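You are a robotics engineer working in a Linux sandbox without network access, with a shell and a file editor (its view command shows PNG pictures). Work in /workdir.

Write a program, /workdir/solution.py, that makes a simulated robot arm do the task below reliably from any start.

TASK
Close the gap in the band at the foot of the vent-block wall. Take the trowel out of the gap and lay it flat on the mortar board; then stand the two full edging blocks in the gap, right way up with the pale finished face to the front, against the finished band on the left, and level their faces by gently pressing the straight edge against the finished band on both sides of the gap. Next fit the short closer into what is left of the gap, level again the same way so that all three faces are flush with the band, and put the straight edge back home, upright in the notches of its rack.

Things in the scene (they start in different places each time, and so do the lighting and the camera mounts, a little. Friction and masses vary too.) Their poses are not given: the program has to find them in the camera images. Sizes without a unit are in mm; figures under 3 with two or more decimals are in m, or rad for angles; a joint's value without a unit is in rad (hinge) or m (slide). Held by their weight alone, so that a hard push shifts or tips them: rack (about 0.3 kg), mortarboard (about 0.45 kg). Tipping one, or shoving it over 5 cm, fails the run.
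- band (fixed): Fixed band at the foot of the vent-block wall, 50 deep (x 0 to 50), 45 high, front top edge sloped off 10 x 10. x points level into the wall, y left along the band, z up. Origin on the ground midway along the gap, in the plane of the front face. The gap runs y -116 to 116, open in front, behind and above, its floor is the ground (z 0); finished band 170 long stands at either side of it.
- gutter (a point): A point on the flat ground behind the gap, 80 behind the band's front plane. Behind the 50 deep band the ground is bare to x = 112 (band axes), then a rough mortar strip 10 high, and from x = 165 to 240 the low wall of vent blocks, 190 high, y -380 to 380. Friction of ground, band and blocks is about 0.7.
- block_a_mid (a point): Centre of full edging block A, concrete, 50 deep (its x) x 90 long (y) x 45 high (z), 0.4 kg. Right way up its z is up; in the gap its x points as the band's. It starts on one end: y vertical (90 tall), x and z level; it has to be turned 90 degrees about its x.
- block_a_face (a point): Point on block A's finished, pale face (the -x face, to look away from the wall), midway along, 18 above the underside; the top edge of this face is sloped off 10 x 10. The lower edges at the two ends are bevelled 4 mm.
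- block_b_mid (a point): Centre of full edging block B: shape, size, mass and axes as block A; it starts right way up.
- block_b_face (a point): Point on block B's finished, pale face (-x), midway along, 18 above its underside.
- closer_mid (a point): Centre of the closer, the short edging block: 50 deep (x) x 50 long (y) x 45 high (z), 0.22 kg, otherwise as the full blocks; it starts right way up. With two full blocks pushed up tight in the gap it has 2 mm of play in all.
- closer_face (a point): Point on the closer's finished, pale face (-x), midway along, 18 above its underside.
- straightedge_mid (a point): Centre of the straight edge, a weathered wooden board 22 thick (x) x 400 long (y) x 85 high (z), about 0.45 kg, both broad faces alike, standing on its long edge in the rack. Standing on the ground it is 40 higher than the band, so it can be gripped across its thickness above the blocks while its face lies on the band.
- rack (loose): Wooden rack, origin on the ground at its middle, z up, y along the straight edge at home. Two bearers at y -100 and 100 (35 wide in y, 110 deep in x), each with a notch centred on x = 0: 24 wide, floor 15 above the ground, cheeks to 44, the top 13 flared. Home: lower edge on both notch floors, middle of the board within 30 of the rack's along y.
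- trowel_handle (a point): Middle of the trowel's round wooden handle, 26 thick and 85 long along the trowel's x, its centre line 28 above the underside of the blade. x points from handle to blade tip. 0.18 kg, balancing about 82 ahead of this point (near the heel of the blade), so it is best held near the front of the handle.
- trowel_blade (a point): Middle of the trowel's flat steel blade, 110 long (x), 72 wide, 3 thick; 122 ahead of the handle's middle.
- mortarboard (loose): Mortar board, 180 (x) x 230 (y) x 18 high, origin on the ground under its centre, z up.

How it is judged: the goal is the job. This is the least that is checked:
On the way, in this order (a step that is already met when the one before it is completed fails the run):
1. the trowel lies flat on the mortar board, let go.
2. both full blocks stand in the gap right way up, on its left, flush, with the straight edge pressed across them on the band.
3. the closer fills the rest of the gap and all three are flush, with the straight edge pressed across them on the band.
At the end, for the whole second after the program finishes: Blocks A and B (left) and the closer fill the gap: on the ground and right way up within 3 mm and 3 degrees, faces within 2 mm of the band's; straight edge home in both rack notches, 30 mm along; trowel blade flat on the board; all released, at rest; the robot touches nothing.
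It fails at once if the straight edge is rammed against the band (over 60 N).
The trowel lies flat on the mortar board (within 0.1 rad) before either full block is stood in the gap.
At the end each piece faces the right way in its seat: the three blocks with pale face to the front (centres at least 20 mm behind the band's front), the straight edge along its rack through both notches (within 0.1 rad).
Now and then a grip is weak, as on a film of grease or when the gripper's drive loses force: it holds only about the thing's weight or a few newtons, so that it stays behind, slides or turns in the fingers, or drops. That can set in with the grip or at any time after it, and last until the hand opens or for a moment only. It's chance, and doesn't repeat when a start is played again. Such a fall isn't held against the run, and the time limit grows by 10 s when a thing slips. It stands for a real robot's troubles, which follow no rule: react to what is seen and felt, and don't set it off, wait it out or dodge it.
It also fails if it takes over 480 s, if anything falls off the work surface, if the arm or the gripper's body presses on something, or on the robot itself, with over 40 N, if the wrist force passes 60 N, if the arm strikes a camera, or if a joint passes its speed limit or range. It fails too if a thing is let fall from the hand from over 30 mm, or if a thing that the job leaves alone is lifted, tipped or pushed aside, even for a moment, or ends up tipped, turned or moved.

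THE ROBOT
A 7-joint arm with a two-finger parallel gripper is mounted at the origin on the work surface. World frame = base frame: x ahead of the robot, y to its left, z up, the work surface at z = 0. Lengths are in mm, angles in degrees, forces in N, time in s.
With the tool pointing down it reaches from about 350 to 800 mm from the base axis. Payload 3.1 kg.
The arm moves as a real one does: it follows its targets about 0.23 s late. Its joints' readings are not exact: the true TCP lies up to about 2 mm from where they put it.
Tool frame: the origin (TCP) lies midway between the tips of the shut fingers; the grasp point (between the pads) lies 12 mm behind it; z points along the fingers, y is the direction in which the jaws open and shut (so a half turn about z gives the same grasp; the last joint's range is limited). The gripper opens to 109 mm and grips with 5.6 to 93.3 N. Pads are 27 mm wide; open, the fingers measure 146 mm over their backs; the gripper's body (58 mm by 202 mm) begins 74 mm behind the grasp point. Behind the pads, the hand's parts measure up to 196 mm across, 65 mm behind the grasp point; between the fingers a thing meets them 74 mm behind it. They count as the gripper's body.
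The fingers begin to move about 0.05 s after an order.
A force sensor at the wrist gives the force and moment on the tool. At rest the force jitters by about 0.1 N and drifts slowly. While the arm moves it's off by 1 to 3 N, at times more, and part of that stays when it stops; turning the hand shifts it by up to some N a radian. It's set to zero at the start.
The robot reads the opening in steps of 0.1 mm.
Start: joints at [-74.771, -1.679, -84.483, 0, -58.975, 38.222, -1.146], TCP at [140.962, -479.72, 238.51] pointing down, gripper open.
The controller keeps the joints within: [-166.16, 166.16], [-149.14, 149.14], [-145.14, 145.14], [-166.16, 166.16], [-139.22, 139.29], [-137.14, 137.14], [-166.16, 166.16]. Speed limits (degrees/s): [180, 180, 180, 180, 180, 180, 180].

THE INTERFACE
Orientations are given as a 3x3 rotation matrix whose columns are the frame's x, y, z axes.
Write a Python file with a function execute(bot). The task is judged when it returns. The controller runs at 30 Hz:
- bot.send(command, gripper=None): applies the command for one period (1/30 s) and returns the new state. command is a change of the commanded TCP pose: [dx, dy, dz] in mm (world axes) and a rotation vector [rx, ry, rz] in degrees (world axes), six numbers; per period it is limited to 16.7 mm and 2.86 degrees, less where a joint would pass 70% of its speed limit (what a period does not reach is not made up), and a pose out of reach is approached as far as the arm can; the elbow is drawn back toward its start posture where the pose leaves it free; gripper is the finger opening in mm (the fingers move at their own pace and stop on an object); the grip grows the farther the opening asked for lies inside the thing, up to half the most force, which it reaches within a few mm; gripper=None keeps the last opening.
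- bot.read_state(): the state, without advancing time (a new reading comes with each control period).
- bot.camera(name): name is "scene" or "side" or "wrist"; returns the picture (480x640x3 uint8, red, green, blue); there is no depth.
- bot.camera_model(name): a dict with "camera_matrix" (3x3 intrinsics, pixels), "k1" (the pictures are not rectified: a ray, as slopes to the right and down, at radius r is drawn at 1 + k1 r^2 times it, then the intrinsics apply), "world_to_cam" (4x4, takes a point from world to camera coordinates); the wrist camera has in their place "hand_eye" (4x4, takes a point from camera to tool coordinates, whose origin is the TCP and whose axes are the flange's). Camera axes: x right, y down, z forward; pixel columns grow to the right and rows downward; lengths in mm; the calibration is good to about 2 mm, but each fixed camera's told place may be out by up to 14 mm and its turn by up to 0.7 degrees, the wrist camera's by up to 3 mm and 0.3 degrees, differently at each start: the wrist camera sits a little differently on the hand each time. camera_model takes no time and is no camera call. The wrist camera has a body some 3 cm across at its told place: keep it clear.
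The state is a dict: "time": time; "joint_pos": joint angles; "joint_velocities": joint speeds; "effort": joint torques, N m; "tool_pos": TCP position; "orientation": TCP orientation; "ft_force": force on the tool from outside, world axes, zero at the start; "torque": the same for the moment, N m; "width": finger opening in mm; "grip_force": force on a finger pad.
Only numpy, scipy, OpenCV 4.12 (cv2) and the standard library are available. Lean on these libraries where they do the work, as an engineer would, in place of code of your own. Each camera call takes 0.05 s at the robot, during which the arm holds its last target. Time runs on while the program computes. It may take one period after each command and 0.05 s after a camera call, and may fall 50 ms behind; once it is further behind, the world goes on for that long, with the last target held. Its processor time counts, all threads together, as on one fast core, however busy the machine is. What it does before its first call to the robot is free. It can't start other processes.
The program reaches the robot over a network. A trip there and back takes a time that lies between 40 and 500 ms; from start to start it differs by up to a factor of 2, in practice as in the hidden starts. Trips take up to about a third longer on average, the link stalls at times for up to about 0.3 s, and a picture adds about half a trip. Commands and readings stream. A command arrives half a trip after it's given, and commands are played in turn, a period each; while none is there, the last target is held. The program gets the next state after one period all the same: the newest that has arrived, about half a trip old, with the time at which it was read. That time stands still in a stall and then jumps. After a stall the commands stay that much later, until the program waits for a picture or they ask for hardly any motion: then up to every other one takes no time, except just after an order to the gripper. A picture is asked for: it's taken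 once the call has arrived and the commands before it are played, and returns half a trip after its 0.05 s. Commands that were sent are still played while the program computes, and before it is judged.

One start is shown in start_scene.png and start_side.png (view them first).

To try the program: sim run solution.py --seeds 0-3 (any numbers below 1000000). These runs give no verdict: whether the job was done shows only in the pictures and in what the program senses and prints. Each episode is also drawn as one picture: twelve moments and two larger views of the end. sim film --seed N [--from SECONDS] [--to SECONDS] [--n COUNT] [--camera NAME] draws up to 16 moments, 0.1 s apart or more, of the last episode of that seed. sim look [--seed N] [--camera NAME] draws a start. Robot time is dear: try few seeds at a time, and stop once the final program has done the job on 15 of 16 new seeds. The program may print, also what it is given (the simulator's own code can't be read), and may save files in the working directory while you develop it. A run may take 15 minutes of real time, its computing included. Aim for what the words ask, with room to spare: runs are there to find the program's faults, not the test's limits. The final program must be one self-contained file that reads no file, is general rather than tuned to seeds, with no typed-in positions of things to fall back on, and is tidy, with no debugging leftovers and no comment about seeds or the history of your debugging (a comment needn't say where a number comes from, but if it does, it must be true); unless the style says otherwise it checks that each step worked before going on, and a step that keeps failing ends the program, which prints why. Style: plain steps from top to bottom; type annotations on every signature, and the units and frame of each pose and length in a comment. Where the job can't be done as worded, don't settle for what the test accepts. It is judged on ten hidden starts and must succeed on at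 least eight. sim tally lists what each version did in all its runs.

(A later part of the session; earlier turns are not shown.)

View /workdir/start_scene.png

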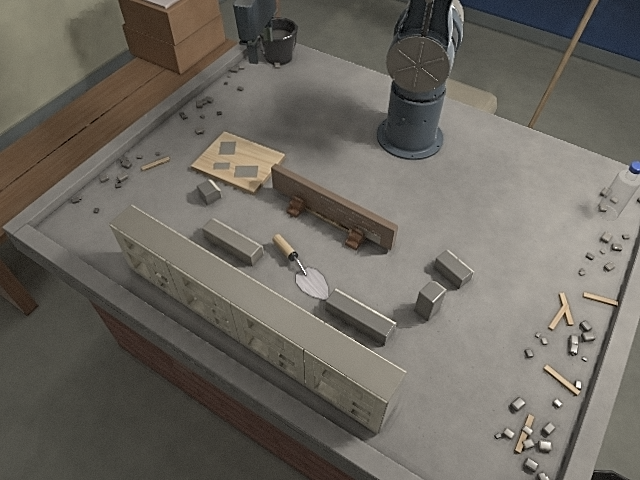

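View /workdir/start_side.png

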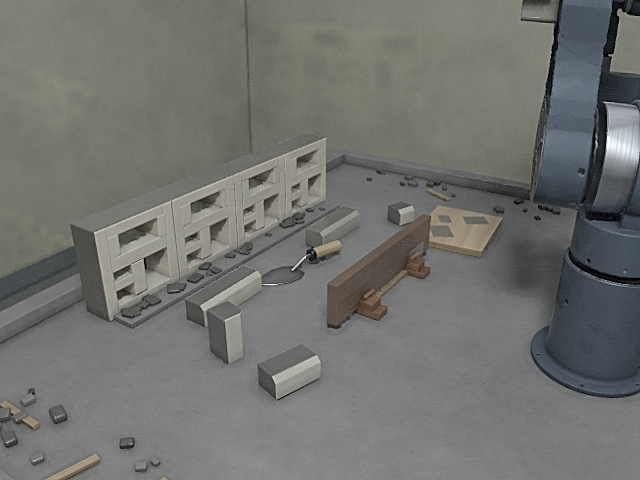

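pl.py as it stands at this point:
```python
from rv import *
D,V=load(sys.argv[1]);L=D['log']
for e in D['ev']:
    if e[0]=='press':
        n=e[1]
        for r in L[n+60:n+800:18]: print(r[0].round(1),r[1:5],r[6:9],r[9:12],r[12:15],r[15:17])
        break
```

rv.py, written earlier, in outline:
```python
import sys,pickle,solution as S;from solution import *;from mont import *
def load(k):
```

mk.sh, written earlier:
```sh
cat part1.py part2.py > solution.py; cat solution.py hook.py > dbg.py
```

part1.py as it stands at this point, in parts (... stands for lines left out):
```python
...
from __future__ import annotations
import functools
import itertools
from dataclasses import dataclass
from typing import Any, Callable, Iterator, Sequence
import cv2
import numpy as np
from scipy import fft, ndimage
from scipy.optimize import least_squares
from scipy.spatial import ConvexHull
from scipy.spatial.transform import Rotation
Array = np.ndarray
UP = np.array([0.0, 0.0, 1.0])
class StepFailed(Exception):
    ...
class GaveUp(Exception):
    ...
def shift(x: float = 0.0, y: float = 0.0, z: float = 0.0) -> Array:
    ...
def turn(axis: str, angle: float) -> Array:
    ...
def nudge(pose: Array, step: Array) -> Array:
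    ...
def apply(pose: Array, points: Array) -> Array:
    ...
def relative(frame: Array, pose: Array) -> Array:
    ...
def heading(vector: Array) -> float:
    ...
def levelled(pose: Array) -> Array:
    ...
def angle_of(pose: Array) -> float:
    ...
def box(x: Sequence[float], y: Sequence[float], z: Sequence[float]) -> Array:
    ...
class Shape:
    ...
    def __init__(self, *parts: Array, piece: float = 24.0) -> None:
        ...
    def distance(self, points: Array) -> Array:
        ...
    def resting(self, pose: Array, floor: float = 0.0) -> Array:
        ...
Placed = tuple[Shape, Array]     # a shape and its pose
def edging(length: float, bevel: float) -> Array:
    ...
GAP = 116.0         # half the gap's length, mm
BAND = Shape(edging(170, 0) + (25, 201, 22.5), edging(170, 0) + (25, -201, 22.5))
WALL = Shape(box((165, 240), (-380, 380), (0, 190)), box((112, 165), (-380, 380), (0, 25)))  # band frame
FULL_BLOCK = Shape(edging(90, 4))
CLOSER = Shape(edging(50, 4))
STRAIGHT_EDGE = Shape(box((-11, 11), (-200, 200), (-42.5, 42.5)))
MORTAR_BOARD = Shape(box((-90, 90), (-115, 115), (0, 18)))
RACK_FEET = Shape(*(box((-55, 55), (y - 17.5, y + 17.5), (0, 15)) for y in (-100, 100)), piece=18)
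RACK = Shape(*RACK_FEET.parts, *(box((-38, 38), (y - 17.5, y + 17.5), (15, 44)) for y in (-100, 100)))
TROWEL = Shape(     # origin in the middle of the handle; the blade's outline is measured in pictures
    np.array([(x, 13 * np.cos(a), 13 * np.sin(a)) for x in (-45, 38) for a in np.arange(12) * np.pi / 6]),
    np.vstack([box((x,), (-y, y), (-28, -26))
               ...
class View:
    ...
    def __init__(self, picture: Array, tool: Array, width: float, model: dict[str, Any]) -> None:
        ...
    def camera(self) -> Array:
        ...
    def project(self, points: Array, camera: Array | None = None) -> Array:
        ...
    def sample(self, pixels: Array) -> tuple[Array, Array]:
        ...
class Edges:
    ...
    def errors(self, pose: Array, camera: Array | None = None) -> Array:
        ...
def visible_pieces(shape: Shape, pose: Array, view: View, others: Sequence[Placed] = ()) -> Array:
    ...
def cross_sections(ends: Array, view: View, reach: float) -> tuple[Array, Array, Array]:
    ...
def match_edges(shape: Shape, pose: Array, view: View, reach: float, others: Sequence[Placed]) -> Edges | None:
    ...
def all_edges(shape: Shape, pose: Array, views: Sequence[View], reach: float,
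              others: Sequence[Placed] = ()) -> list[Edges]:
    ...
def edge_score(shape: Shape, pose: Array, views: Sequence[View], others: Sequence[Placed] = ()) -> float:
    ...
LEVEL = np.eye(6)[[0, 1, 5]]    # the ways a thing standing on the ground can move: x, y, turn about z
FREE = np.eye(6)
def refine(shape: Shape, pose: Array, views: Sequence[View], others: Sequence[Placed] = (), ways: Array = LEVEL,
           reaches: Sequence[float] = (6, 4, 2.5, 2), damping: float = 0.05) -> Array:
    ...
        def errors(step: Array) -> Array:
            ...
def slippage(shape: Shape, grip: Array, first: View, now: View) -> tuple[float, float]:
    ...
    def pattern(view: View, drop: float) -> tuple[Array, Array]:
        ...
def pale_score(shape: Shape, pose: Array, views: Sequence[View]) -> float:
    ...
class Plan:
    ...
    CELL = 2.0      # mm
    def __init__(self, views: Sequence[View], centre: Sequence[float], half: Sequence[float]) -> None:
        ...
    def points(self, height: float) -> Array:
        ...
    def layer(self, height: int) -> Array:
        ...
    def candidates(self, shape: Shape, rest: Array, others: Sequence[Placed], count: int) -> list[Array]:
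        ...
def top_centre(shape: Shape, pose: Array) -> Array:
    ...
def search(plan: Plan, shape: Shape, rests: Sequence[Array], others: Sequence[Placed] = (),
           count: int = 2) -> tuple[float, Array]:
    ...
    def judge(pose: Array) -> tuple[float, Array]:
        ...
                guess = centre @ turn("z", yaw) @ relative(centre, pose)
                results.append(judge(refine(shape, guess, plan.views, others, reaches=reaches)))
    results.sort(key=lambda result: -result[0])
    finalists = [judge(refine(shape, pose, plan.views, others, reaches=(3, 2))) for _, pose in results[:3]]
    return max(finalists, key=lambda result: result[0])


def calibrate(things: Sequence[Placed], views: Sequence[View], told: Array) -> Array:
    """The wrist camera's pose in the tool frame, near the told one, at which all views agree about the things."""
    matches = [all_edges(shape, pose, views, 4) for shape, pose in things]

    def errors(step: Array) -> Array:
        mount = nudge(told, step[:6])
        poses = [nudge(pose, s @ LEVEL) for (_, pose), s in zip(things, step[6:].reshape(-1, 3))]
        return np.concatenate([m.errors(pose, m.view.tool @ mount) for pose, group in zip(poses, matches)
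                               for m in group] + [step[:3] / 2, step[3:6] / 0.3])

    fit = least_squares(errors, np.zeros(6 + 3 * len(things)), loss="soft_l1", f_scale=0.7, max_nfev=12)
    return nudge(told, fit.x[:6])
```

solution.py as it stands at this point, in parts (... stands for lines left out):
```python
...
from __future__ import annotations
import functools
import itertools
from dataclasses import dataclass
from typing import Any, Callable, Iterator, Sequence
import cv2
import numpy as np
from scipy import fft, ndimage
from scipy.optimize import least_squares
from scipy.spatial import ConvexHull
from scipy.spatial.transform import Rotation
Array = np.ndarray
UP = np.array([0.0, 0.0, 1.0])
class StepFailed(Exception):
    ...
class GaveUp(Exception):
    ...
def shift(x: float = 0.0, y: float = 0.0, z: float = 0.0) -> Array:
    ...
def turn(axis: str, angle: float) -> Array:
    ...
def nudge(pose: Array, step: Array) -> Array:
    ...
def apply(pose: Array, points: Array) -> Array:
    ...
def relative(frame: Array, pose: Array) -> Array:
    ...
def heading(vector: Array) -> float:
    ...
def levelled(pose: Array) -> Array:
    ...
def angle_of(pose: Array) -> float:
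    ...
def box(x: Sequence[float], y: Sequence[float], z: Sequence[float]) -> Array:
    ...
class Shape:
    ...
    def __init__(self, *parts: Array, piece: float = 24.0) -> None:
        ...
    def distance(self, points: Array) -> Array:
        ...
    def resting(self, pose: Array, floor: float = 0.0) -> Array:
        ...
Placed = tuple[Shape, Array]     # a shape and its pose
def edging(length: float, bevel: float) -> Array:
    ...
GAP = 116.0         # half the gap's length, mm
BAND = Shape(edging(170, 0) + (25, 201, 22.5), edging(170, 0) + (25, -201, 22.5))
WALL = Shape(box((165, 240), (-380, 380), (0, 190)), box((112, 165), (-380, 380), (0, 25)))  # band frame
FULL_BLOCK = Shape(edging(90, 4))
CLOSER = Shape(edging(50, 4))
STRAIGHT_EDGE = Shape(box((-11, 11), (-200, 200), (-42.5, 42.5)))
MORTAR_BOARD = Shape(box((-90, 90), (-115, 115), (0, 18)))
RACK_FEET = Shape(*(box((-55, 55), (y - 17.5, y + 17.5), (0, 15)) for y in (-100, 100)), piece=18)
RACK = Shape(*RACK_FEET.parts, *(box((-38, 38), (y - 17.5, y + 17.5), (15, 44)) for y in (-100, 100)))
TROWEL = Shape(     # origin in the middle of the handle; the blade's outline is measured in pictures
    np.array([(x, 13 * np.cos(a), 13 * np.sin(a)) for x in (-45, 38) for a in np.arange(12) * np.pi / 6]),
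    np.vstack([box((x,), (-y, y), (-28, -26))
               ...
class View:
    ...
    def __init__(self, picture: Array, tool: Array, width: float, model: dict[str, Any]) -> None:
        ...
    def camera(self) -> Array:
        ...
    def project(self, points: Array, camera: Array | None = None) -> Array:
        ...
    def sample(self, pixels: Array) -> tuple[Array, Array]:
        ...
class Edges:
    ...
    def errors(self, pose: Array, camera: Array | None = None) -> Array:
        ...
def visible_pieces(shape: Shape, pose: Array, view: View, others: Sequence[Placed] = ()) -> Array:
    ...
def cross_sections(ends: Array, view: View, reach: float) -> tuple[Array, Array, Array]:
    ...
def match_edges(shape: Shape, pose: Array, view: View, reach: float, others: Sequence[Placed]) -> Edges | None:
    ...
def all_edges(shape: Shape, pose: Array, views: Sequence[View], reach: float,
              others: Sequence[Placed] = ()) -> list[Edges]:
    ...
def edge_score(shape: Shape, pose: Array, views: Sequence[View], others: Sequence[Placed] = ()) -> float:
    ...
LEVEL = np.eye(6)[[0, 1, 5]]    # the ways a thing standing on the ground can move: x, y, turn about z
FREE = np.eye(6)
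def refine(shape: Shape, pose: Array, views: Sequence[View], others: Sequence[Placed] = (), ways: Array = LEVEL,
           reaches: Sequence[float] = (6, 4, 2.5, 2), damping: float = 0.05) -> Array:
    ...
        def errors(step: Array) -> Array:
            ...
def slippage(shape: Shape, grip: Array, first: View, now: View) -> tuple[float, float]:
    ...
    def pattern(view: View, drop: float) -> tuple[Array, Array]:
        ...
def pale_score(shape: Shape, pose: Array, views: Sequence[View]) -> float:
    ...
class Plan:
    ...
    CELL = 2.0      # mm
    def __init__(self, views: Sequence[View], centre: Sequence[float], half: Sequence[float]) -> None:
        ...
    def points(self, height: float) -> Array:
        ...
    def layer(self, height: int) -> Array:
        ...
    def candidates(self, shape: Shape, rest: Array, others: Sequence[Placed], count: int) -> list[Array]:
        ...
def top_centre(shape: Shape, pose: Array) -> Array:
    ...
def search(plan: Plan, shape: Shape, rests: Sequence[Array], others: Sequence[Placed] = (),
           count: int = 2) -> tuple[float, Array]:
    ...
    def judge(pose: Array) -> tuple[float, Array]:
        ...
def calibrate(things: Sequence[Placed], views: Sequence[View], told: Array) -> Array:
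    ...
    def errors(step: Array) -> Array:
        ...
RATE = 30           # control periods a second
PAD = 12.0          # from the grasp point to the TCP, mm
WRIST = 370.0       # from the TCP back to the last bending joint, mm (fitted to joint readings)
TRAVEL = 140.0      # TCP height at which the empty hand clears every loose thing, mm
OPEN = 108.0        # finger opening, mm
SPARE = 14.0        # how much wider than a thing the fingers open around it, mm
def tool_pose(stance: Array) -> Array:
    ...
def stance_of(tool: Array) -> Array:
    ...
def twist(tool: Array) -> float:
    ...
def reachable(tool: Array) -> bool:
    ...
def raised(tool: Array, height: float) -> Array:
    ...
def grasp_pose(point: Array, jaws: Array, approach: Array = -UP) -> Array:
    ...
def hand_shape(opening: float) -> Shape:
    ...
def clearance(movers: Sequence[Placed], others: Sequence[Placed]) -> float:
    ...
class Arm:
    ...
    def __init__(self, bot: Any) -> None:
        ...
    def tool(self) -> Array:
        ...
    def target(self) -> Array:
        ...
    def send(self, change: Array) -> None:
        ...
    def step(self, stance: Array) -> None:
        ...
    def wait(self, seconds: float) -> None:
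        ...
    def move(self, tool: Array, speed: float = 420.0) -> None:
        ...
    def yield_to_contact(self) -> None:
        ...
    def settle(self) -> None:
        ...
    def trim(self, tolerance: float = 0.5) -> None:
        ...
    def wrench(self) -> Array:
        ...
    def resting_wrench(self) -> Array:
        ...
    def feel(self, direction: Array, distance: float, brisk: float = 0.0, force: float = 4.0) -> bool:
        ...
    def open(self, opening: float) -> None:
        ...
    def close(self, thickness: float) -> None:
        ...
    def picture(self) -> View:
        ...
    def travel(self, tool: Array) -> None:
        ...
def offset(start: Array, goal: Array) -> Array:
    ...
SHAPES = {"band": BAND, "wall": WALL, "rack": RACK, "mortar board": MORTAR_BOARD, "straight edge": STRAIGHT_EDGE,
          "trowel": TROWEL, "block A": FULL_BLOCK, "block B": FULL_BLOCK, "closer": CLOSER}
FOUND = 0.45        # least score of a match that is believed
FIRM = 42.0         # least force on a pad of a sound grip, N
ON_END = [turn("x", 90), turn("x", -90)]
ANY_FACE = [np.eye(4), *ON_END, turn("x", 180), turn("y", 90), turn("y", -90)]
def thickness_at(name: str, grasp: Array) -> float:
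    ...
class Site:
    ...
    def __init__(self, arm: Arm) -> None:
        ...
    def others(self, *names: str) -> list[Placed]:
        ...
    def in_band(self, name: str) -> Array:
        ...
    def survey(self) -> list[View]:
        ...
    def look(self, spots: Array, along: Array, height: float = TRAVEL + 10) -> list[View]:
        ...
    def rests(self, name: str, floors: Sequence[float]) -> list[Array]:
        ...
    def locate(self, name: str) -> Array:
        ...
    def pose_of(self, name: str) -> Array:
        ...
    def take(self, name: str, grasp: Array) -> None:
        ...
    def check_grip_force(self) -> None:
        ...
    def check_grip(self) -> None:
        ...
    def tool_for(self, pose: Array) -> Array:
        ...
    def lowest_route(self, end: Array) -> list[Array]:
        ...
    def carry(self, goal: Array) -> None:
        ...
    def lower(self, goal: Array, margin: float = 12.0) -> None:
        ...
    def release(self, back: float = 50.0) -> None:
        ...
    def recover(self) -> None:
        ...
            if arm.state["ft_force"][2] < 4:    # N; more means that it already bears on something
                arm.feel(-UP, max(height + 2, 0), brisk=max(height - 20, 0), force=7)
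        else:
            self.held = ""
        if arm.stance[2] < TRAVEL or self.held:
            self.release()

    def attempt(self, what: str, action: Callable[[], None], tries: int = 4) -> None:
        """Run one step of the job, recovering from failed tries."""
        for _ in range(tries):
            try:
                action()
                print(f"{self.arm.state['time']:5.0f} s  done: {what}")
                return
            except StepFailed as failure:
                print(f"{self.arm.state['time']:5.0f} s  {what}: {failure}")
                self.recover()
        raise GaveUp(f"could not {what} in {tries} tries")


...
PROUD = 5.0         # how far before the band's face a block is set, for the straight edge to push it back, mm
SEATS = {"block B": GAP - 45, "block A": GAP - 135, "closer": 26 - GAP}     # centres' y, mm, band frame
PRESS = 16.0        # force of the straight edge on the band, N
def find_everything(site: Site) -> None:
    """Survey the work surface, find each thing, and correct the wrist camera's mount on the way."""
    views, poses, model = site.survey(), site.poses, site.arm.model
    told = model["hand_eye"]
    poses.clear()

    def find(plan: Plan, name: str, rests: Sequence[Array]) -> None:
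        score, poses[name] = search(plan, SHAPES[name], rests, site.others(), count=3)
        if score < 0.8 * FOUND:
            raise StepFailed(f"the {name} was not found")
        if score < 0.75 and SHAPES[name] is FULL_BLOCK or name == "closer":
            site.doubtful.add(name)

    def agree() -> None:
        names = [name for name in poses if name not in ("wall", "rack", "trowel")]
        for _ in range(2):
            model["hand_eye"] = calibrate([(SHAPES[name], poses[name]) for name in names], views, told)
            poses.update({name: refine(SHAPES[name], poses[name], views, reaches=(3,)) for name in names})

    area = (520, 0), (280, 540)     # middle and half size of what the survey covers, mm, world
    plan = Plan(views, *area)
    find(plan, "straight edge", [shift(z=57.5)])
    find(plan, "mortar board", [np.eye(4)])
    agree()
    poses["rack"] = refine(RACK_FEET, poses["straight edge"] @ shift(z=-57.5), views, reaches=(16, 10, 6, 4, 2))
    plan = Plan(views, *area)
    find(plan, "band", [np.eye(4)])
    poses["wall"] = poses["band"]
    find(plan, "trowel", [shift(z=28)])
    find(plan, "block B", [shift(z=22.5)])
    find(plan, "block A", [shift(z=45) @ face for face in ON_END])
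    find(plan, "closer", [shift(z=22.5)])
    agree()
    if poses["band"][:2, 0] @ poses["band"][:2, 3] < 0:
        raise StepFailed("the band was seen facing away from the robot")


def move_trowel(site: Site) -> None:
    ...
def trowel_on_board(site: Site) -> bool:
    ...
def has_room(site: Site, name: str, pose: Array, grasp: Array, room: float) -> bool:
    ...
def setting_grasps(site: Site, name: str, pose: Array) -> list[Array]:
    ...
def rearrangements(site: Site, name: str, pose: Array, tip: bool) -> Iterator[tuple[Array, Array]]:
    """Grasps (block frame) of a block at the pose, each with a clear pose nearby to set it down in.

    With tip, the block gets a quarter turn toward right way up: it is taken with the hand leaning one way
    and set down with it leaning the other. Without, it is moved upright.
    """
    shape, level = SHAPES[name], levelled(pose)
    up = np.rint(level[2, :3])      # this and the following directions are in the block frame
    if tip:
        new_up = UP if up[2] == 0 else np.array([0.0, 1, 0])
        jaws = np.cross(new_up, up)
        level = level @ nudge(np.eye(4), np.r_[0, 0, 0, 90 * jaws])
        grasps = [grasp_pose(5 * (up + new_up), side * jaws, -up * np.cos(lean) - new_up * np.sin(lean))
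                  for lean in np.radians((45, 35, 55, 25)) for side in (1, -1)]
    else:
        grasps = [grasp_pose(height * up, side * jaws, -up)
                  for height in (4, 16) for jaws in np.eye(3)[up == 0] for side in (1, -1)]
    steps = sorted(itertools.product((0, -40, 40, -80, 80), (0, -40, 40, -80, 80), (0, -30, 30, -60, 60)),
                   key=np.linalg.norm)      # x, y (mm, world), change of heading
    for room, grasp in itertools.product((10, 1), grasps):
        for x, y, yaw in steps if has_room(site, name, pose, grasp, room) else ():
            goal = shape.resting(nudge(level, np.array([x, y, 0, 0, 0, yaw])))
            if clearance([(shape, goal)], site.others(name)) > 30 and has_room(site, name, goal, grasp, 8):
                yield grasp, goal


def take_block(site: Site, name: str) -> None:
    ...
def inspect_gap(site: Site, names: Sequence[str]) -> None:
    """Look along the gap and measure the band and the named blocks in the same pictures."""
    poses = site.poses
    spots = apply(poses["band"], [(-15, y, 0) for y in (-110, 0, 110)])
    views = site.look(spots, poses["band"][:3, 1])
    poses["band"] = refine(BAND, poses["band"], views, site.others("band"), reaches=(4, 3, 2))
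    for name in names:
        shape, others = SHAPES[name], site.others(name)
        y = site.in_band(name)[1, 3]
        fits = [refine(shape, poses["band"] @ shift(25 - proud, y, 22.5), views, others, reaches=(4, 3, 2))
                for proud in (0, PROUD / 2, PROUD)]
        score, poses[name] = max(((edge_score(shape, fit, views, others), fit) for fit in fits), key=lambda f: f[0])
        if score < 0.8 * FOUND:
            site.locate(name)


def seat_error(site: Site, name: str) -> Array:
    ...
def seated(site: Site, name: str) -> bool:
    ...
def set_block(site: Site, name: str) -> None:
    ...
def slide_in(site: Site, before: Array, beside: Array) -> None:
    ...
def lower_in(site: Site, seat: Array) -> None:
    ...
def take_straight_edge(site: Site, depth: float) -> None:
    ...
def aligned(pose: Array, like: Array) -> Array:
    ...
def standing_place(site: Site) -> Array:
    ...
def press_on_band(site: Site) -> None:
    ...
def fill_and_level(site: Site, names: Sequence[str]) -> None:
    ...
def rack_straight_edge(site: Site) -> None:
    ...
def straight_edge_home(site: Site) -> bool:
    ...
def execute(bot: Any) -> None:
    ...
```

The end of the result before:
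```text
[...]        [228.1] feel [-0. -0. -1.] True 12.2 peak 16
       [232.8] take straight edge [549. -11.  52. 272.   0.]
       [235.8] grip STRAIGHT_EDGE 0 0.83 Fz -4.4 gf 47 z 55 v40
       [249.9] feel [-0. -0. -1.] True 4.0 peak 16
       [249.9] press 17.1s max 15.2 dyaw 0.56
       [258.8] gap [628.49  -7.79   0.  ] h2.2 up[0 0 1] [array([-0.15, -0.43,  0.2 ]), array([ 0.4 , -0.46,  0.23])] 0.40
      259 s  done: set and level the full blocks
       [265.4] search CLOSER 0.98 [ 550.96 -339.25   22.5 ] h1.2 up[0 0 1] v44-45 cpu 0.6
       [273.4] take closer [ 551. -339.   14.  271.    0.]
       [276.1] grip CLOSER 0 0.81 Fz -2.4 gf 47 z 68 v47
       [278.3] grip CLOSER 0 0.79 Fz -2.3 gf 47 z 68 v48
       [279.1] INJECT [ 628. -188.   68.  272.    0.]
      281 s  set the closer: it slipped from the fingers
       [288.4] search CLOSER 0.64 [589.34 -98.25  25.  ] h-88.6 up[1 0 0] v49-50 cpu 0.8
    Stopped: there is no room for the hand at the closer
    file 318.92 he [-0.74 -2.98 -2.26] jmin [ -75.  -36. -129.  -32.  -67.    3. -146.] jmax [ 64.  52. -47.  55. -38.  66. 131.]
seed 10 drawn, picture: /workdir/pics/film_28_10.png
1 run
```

```bash
cd /workdir; python3 rv.py 314.65 34 35 37 38 39 40; cp m.png m2.png; python3 rv.py 318.92 48 49 50; python3 pl.py 314.65 | head -30
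```

View /workdir/m2.png

View /workdir/m.png

```text
216.5 [614.13 -12.93  55.01 269.92] [584.26 -13.5   54.88] [-2.06  0.5  -3.26] [ 0.04 -0.02  0.03] [21.82 46.53]
217.2 [614.96 -12.91  55.   269.93] [611.92 -12.89  54.61] [-2.24  0.96 -4.09] [ 0.05 -0.03  0.03] [21.82 46.54]
218.4 [614.96 -12.91  55.   269.93] [614.31 -12.84  54.76] [-2.13  0.87 -4.19] [0.04 0.   0.03] [21.82 46.54]
219.0 [616.01 -12.91  55.   269.93] [614.47 -12.84  54.76] [-2.03  0.7  -4.02] [ 0.06 -0.01  0.03] [21.82 46.54]
219.6 [618.11 -12.92  55.   269.93] [615.75 -12.88  54.69] [-2.07  0.6  -4.21] [0.05 0.   0.04] [21.82 46.54]
220.2 [620.21 -12.92  55.   269.93] [617.51 -12.78  54.73] [-1.96  0.79 -4.01] [ 0.05 -0.01  0.04] [21.82 46.54]
220.8 [622.31 -12.92  55.   269.93] [619.5  -12.87  54.74] [-2.07  0.74 -3.95] [ 0.05 -0.01  0.04] [21.82 46.54]
221.4 [624.41 -12.92  55.   269.93] [621.32 -12.76  54.71] [-2.41  0.93 -3.95] [0.06 0.08 0.08] [21.82 46.54]
222.0 [626.51 -12.93  55.   269.93] [623.15 -12.83  54.52] [-3.92  0.71 -4.43] [0.05 0.47 0.07] [21.82 46.54]
222.6 [628.61 -12.93  55.   269.93] [625.78 -12.92  54.73] [-4.07  0.93 -4.4 ] [0.06 0.48 0.09] [21.82 46.54]
223.2 [630.71 -12.93  55.   269.93] [627.57 -12.86  54.71] [-4.66  0.44 -3.87] [0.01 0.66 0.2 ] [21.82 46.55]
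223.8 [632.81 -12.93  55.   269.93] [628.81 -12.94  54.46] [-7.35  0.05 -2.96] [0.03 1.37 0.73] [21.82 46.67]
224.4 [634.91 -12.94  55.   269.93] [629.79 -12.83  54.15] [-8.83 -0.14 -2.67] [-0.03  1.67  0.97] [21.82 46.78]
225.0 [637.01 -12.94  55.   270.11] [630.81 -12.81  53.89] [-9.7  -0.33 -2.71] [-0.05  1.94  1.17] [21.95 46.92]
225.6 [639.08 -12.94  55.   270.46] [632.13 -12.81  53.67] [-10.69  -0.4   -2.68] [-0.08  2.14  1.33] [21.95 47.07]
226.2 [641.02 -12.95  55.   270.82] [633.76 -12.81  53.52] [-11.08  -0.78  -2.5 ] [-0.08  2.28  1.42] [21.95 47.15]
226.8 [642.77 -12.95  55.   271.18] [634.48 -12.68  53.23] [-12.52  -0.13  -1.99] [0.01 2.63 1.3 ] [21.95 47.04]
227.4 [644.   -12.95  55.   271.52] [634.56 -12.57  52.87] [-14.35   0.16  -1.32] [0.05 3.09 1.05] [21.95 46.85]
228.0 [644.83 -12.95  55.   271.79] [634.62 -12.55  52.63] [-15.46   0.56  -0.91] [0.07 3.39 0.8 ] [21.82 46.72]
228.6 [645.39 -12.95  55.   271.99] [634.66 -12.55  52.5 ] [-16.45   0.67  -0.42] [0.06 3.61 0.55] [21.82 46.65]
229.2 [645.68 -12.95  55.   272.11] [634.68 -12.55  52.34] [-17.44   0.8   -0.4 ] [0.06 3.83 0.32] [21.82 46.6 ]
229.8 [635.46 -12.94  55.   272.14] [634.68 -12.56  52.22] [-17.63   0.75  -0.06] [0.04 3.89 0.17] [21.82 46.58]
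230.4 [622.1  -12.92  55.07 271.98] [634.31 -12.54  52.53] [-8.14  0.44 -5.68] [-0.02  1.51  0.11] [21.82 46.55]
231.0 [581.15 -12.87  55.6  270.81] [626.64 -12.51  54.78] [-1.72  0.64 -3.93] [ 0.04 -0.06  0.03] [21.82 46.53]
231.6 [550.67 -12.83  56.   269.94] [596.61 -12.81  55.64] [-1.34  0.59 -4.01] [ 0.06 -0.02  0.04] [21.82 46.53]
232.2 [550.31 -12.83  56.   269.93] [559.37 -12.77  56.09] [-2.77  0.78 -3.96] [0.06 0.03 0.03] [21.82 46.54]
232.8 [550.31 -12.83  56.   269.93] [549.93 -12.76  55.68] [-1.83  0.72 -4.14] [ 0.04 -0.01  0.04] [21.82 46.53]
233.4 [550.31 -12.83  54.5  269.93] [549.97 -12.77  55.75] [-2.02  0.96 -4.13] [ 0.05 -0.01  0.03] [21.82 46.53]
234.0 [550.31 -12.83  52.7  269.93] [550.09 -12.76  55.03] [-1.88  0.85 -4.11] [ 0.05 -0.    0.06] [21.82 46.54]
234.6 [550.31 -12.83  50.9  269.93] [549.78 -12.76  52.67] [-1.93  0.91 -3.99] [ 0.05 -0.01  0.03] [21.82 46.54]
```

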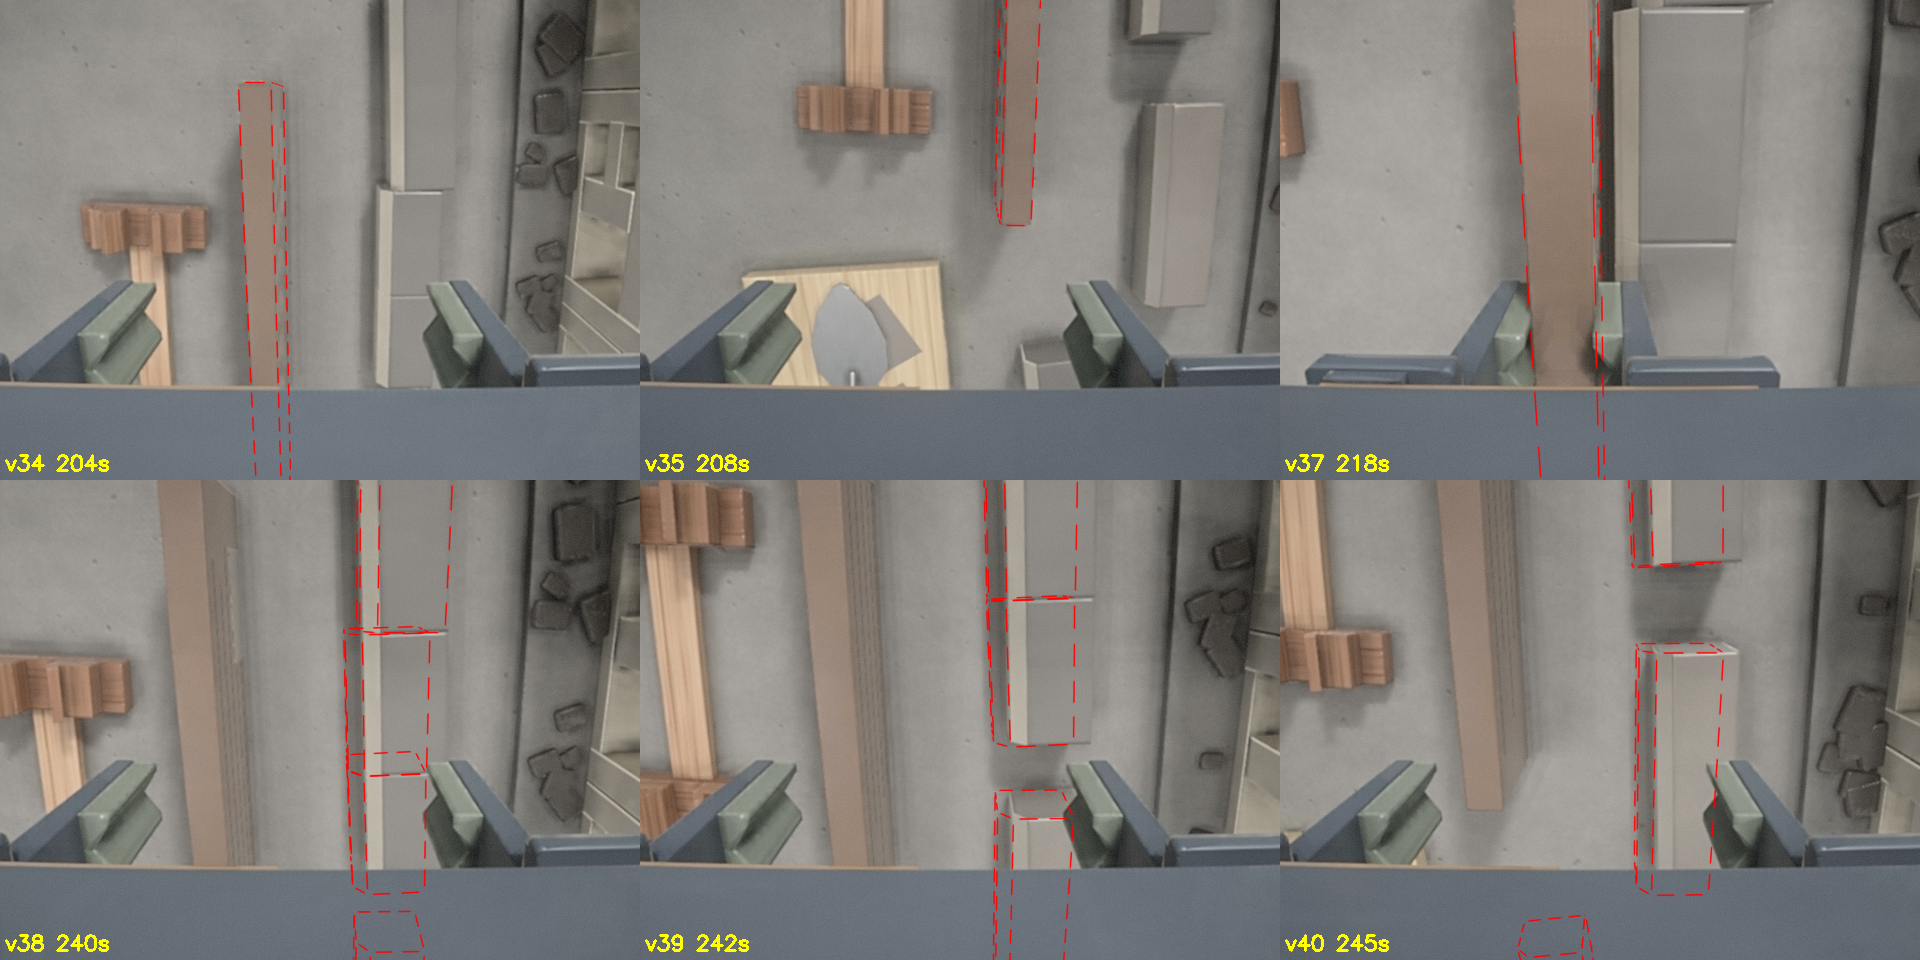

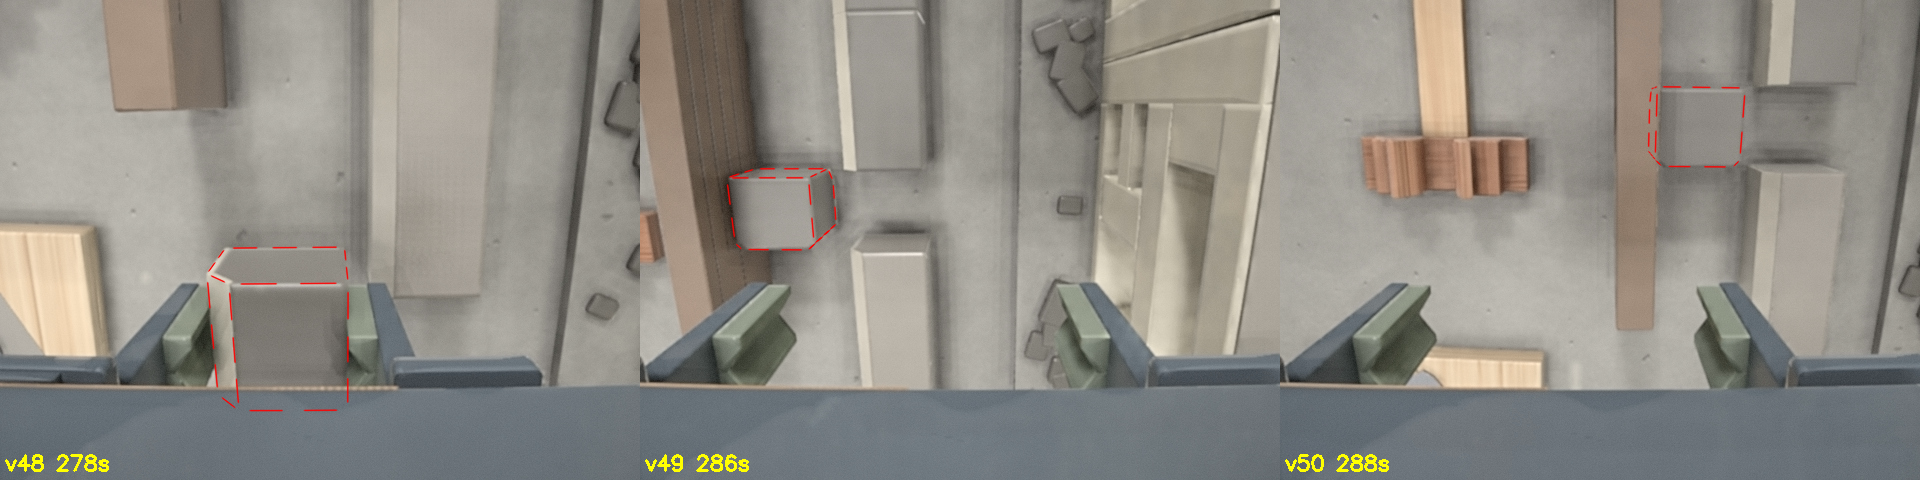

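```bash
cd /workdir; python3 - <<'E'
s=open('part1.py').read()
def rep(a,b):
    global s
    assert s.count(a)==1,(a,s.count(a)); s=s.replace(a,b)
rep('''def calibrate(''','''def refit_band(pose: Array, views: Sequence[View], others: Sequence[Placed]) -> Array:
    """Refine the band's pose. Its long edges run 10 mm apart, so each length is also tried that far off."""
    fits = [refine(BAND, pose @ shift((left + right) / 2) @ turn("z", np.degrees((right - left) / 402)),
                   views, others, reaches=(5, 3, 2))
            for left, right in itertools.product((0, -9, 9), repeat=2)]
    return max(fits, key=lambda fit: edge_score(BAND, fit, views, others))


def calibrate(''')
open('part1.py','w').write(s)
s=open('part2.py').read()
rep('''    poses["wall"] = poses["band"]
''','''    poses["wall"] = poses["band"] = refit_band(poses["band"], views, ())
''')
rep('''refine(BAND, poses["band"], views, site.others("band"), reaches=(4, 3, 2))''','''refit_band(poses["band"], views, site.others("band"))''')
rep('''    steps = sorted(itertools.product((0, -40, 40, -80, 80), (0, -40, 40, -80, 80), (0, -30, 30, -60, 60)),
                   key=np.linalg.norm)      # x, y (mm, world), change of heading''','''    steps = sorted(itertools.product(range(-80, 81, 40), (0, -40, 40, -80, 80, -160, 160, -240, 240, -320, 320),
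                                     range(-60, 61, 30)), key=np.linalg.norm)   # x, y (mm, world), heading''')
rep('''            if clearance([(shape, goal)], site.others(name)) > 30 and has_room(site, name, goal, grasp, 8):''','''            if (abs(goal[1, 3]) < SURVEYED[1][1] - 110 and clearance([(shape, goal)], site.others(name)) > 30
                    and has_room(site, name, goal, grasp, 8)):''')
rep('''    area = (520, 0), (280, 540)     # middle and half size of what the survey covers, mm, world
''','');s=s.replace("*area)","*SURVEYED)")
rep("FIRM = ","SURVEYED = (520, 0), (280, 540)     # middle and half size (x, y) of what the survey covers, mm, world\nFIRM = ")
rep("tries: int = 4","tries: int = 6")
open('part2.py','w').write(s)
E
sh mk.sh; cat > t7.py <<'E'
from rv import *
import glob,time
for f in sorted(glob.glob('d/r_*')):
    k=f[4:-3]
    try:D,V=load(k)
    except Exception: continue
    e=[e for e in D['ev'] if e[0]=='search' and e[1]=='BAND'][0];vs=V[:11];t=time.process_time();p=refit_band(e[2],vs,());t=time.process_time()-t
    alt=sorted({round(edge_score(BAND,refine(BAND,p@shift((l+r)/2)@turn('z',np.degrees((r-l)/402)),vs,reaches=(5,3,2)),vs),2) for l in(0,-9,9) for r in(0,-9,9)})[::-1][:3]
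    print(k,round(edge_score(BAND,e[2],vs),2),alt,(p-e[2])[:2,3],round(angle_of(relative(p,e[2])),2),round(t,1),[(round(edge_score(BAND,g[1]['band'],[V[i] for i in g[2]]),2),(refit_band(g[1]['band'],[V[i] for i in g[2]],[(SHAPES[n],q) for n,q in g[1].items() if n!='band'])-p)[:2,3]) for g in D['ev'] if g[0]=='gap'][:1])
E
export OMP_NUM_THREADS=1 OPENBLAS_NUM_THREADS=1; python3 t7.py
cat > t8.py <<'E'
exec(open('t4.py').read().split('bad=0')[0])
bad=0;n=0
for i in range(150):
    s=FS(FA());s.info=[];P=s.poses
    P['band']=P['wall']=shift(U(620,650),U(-30,30))@turn('z',U(-4,4));P['rack']=shift(U(420,440),U(-45,0))@turn('z',U(-4,4));P['straight edge']=np.eye(4);P['straight edge']=standing_place(s)
    P['mortar board']=shift(U(385,410),-390)@turn('z',U(-6,6));P['trowel']=P['mortar board']@turn('z',90)@shift(-72,0,46)
    for k in('block A','block B'):P[k]=P['band']@shift(25,SEATS[k],22.5)
    P['closer']=CLOSER.resting(P['band']@shift(U(-70,90),U(-330,-70))@turn('z',rng.choice([0,90,180,270])+U(-20,20))@ANY_FACE[i%6])
    if clearance([(CLOSER,P['closer'])],s.others('closer'))<0: P['closer']=raised(P['closer'],45);
    b=s.in_band('closer')[:3,3]
    if clearance([(CLOSER,P['closer'])],s.others('closer'))<-.1 or (b[2]>50 and not(0<b[0]<50 and -286<b[1]<-116)):continue
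    t=time.process_time();n+=1
    try: take_block(s,'closer')
    except (GaveUp,StepFailed) as e: s.info.append(str(e));bad+=1
    print(i,b.round(),len(s.info),s.info[-1],round(time.process_time()-t,1))
print(bad,n)
E
python3 t8.py
```

```text
281.38 0.76 [0.75, 0.55, 0.53] [ 0.23 -0.02] 0.01 0.8 [(0.69, array([-0.43, -0.16]))]
294.20 0.78 [0.82, 0.55, 0.52] [ 0.85 -0.93] 0.07 0.8 [(0.71, array([-0.77,  0.13]))]
308.85 0.81 [0.8, 0.54, 0.49] [ 0.46 -0.13] 0.02 0.6 [(0.76, array([-0.76,  0.03]))]
310.17 0.76 [0.76, 0.55, 0.51] [ 0.37 -0.29] 0.0 0.5 [(0.6, array([ 0.02, -0.36]))]
314.65 0.53 [0.76, 0.58, 0.52] [ 7.69 -0.91] 1.83 0.6 [(0.5, array([-0.89,  0.01]))]
318.92 0.67 [0.8, 0.54, 0.53] [-0.18 -0.89] 0.39 0.7 [(0.69, array([-0.36, -0.03]))]
319.79 0.79 [0.79, 0.55, 0.52] [0.24 0.01] 0.01 0.4 [(0.79, array([-0.49, -0.36]))]
322.04 0.77 [0.77, 0.55, 0.53] [0.25 0.01] 0.0 0.7 [(0.6, array([-0.54,  0.64]))]
331.68 0.8 [0.8, 0.54, 0.53] [ 0.23 -0.49] 0.01 0.6 [(0.67, array([-0.37, -0.04]))]
350.57 0.85 [0.86, 0.62, 0.56] [0.43 0.36] 0.01 0.6 [(0.82, array([-0.74, -0.03]))]
1 [ -65. -298.   25.] 3 (0, 56) 0.1
5 [-38. -85.  25.] 5 (0, 42) 1.0
8 [   7. -270.   70.] 5 (0, 6) 0.1
9 [  45. -326.   23.] 7 (0, 40) 0.3
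10 [  20. -263.   70.] 3 (0, 24) 0.1
13 [  68. -315.   25.] 1 there is no room for the hand at the closer 0.0
14 [  12. -240.   70.] 3 (0, 46) 0.2
15 [ -30. -293.   23.] 5 (0, 22) 0.1
17 [  22. -173.   70.] 3 (0, 39) 0.2
19 [ -44. -155.   25.] 5 (0, 6) 0.7
23 [  43. -117.   70.] 3 (0, 18) 0.5
25 [-50. -87.  25.] 5 (0, 32) 0.8
28 [  81. -278.   25.] 1 there is no room for the hand at the closer 0.0
29 [  45. -162.   70.] 5 (0, 25) 0.2
32 [ -57. -238.   25.] 3 (0, 44) 0.1
37 [  47. -195.   70.] 3 (0, 45) 0.1
40 [  11. -118.   70.] 5 (0, 31) 1.1
43 [ -28. -327.   25.] 3 (0, 44) 0.2
44 [-30. -87.  25.] 5 (0, 46) 1.1
45 [  28. -246.   68.] 9 (0, 33) 0.4
46 [  12. -279.   70.] 5 (0, 13) 0.1
49 [ -35. -237.   25.] 5 (0, 12) 0.1
50 [  23. -139.   70.] 3 (0, 19) 0.2
51 [   8. -146.   68.] 5 (0, 43) 0.6
55 [ -30. -120.   25.] 5 (0, 52) 0.5
57 [ -49. -235.   23.] 7 (0, 19) 0.2
62 [  29. -259.   70.] 5 (0, 21) 0.6
65 [   5. -245.   70.] 3 (0, 12) 0.1
67 [ -44. -238.   25.] 5 (0, 28) 0.1
69 [ -39. -151.   23.] 9 (0, 52) 1.2
70 [ -67. -234.   25.] 3 (0, 33) 0.1
71 [ -36. -296.   25.] 5 (0, 40) 0.7
74 [ -30. -275.   25.] 5 (0, 31) 0.2
79 [   3. -174.   70.] 3 (0, 11) 0.6
81 [  39. -130.   68.] 7 (0, 58) 0.6
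84 [  44. -241.   68.] 1 (0, 14) 0.0
85 [ -26. -311.   25.] 5 there is no room for the hand at the closer 0.2
87 [ -27. -313.   23.] 9 (0, 55) 0.6
88 [  46. -184.   70.] 5 (0, 38) 0.4
93 [ -36. -109.   23.] 7 (0, 39) 0.7
94 [  82. -249.   25.] 1 there is no room for the hand at the closer 0.0
97 [  40. -152.   70.] 3 (0, 46) 0.3
99 [  16. -327.   23.] 9 (0, 60) 0.2
101 [   2. -125.   70.] 5 (0, 15) 0.8
102 [ -62. -260.   22.] 1 (0, 6) 0.0
103 [  42. -117.   70.] 5 (0, 32) 0.4
104 [  15. -161.   70.] 3 there is no room for the hand at the closer 0.2
108 [ -36. -295.   22.] 1 (0, 9) 0.0
109 [   9. -127.   70.] 3 (0, 61) 0.6
112 [  22. -129.   70.] 5 (0, 29) 0.4
114 [ -56. -316.   22.] 1 (0, 27) 0.0
119 [-30. -72.  25.] 5 (0, 36) 0.6
120 [  24. -150.   68.] 1 (0, 15) 0.0
123 [  46. -242.   68.] 7 (0, 64) 0.4
125 [ -69. -224.   25.] 5 (0, 20) 0.3
128 [   5. -186.   70.] 5 (0, 6) 0.1
129 [-38. -78.  23.] 7 (0, 40) 0.8
130 [ -62. -324.   25.] 5 (0, 29) 0.1
131 [  38. -145.   70.] 5 (0, 19) 0.4
132 [ -70. -310.   22.] 1 (0, 20) 0.0
133 [-40. -97.  25.] 5 (0, 59) 0.5
135 [  12. -324.   22.] 7 (0, 35) 0.4
136 [  27. -213.   70.] 3 (0, 32) 0.1
142 [ -51. -275.   25.] 5 (0, 23) 0.2
143 [   3. -266.   70.] 3 (0, 16) 0.1
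144 [  22. -319.   22.] 3 (0, 19) 0.0
145 [ -66. -239.   25.] 5 (0, 34) 0.2
146 [  27. -156.   70.] 3 (0, 35) 0.3
147 [ -34. -203.   22.] 7 (0, 56) 0.7
5 69
```

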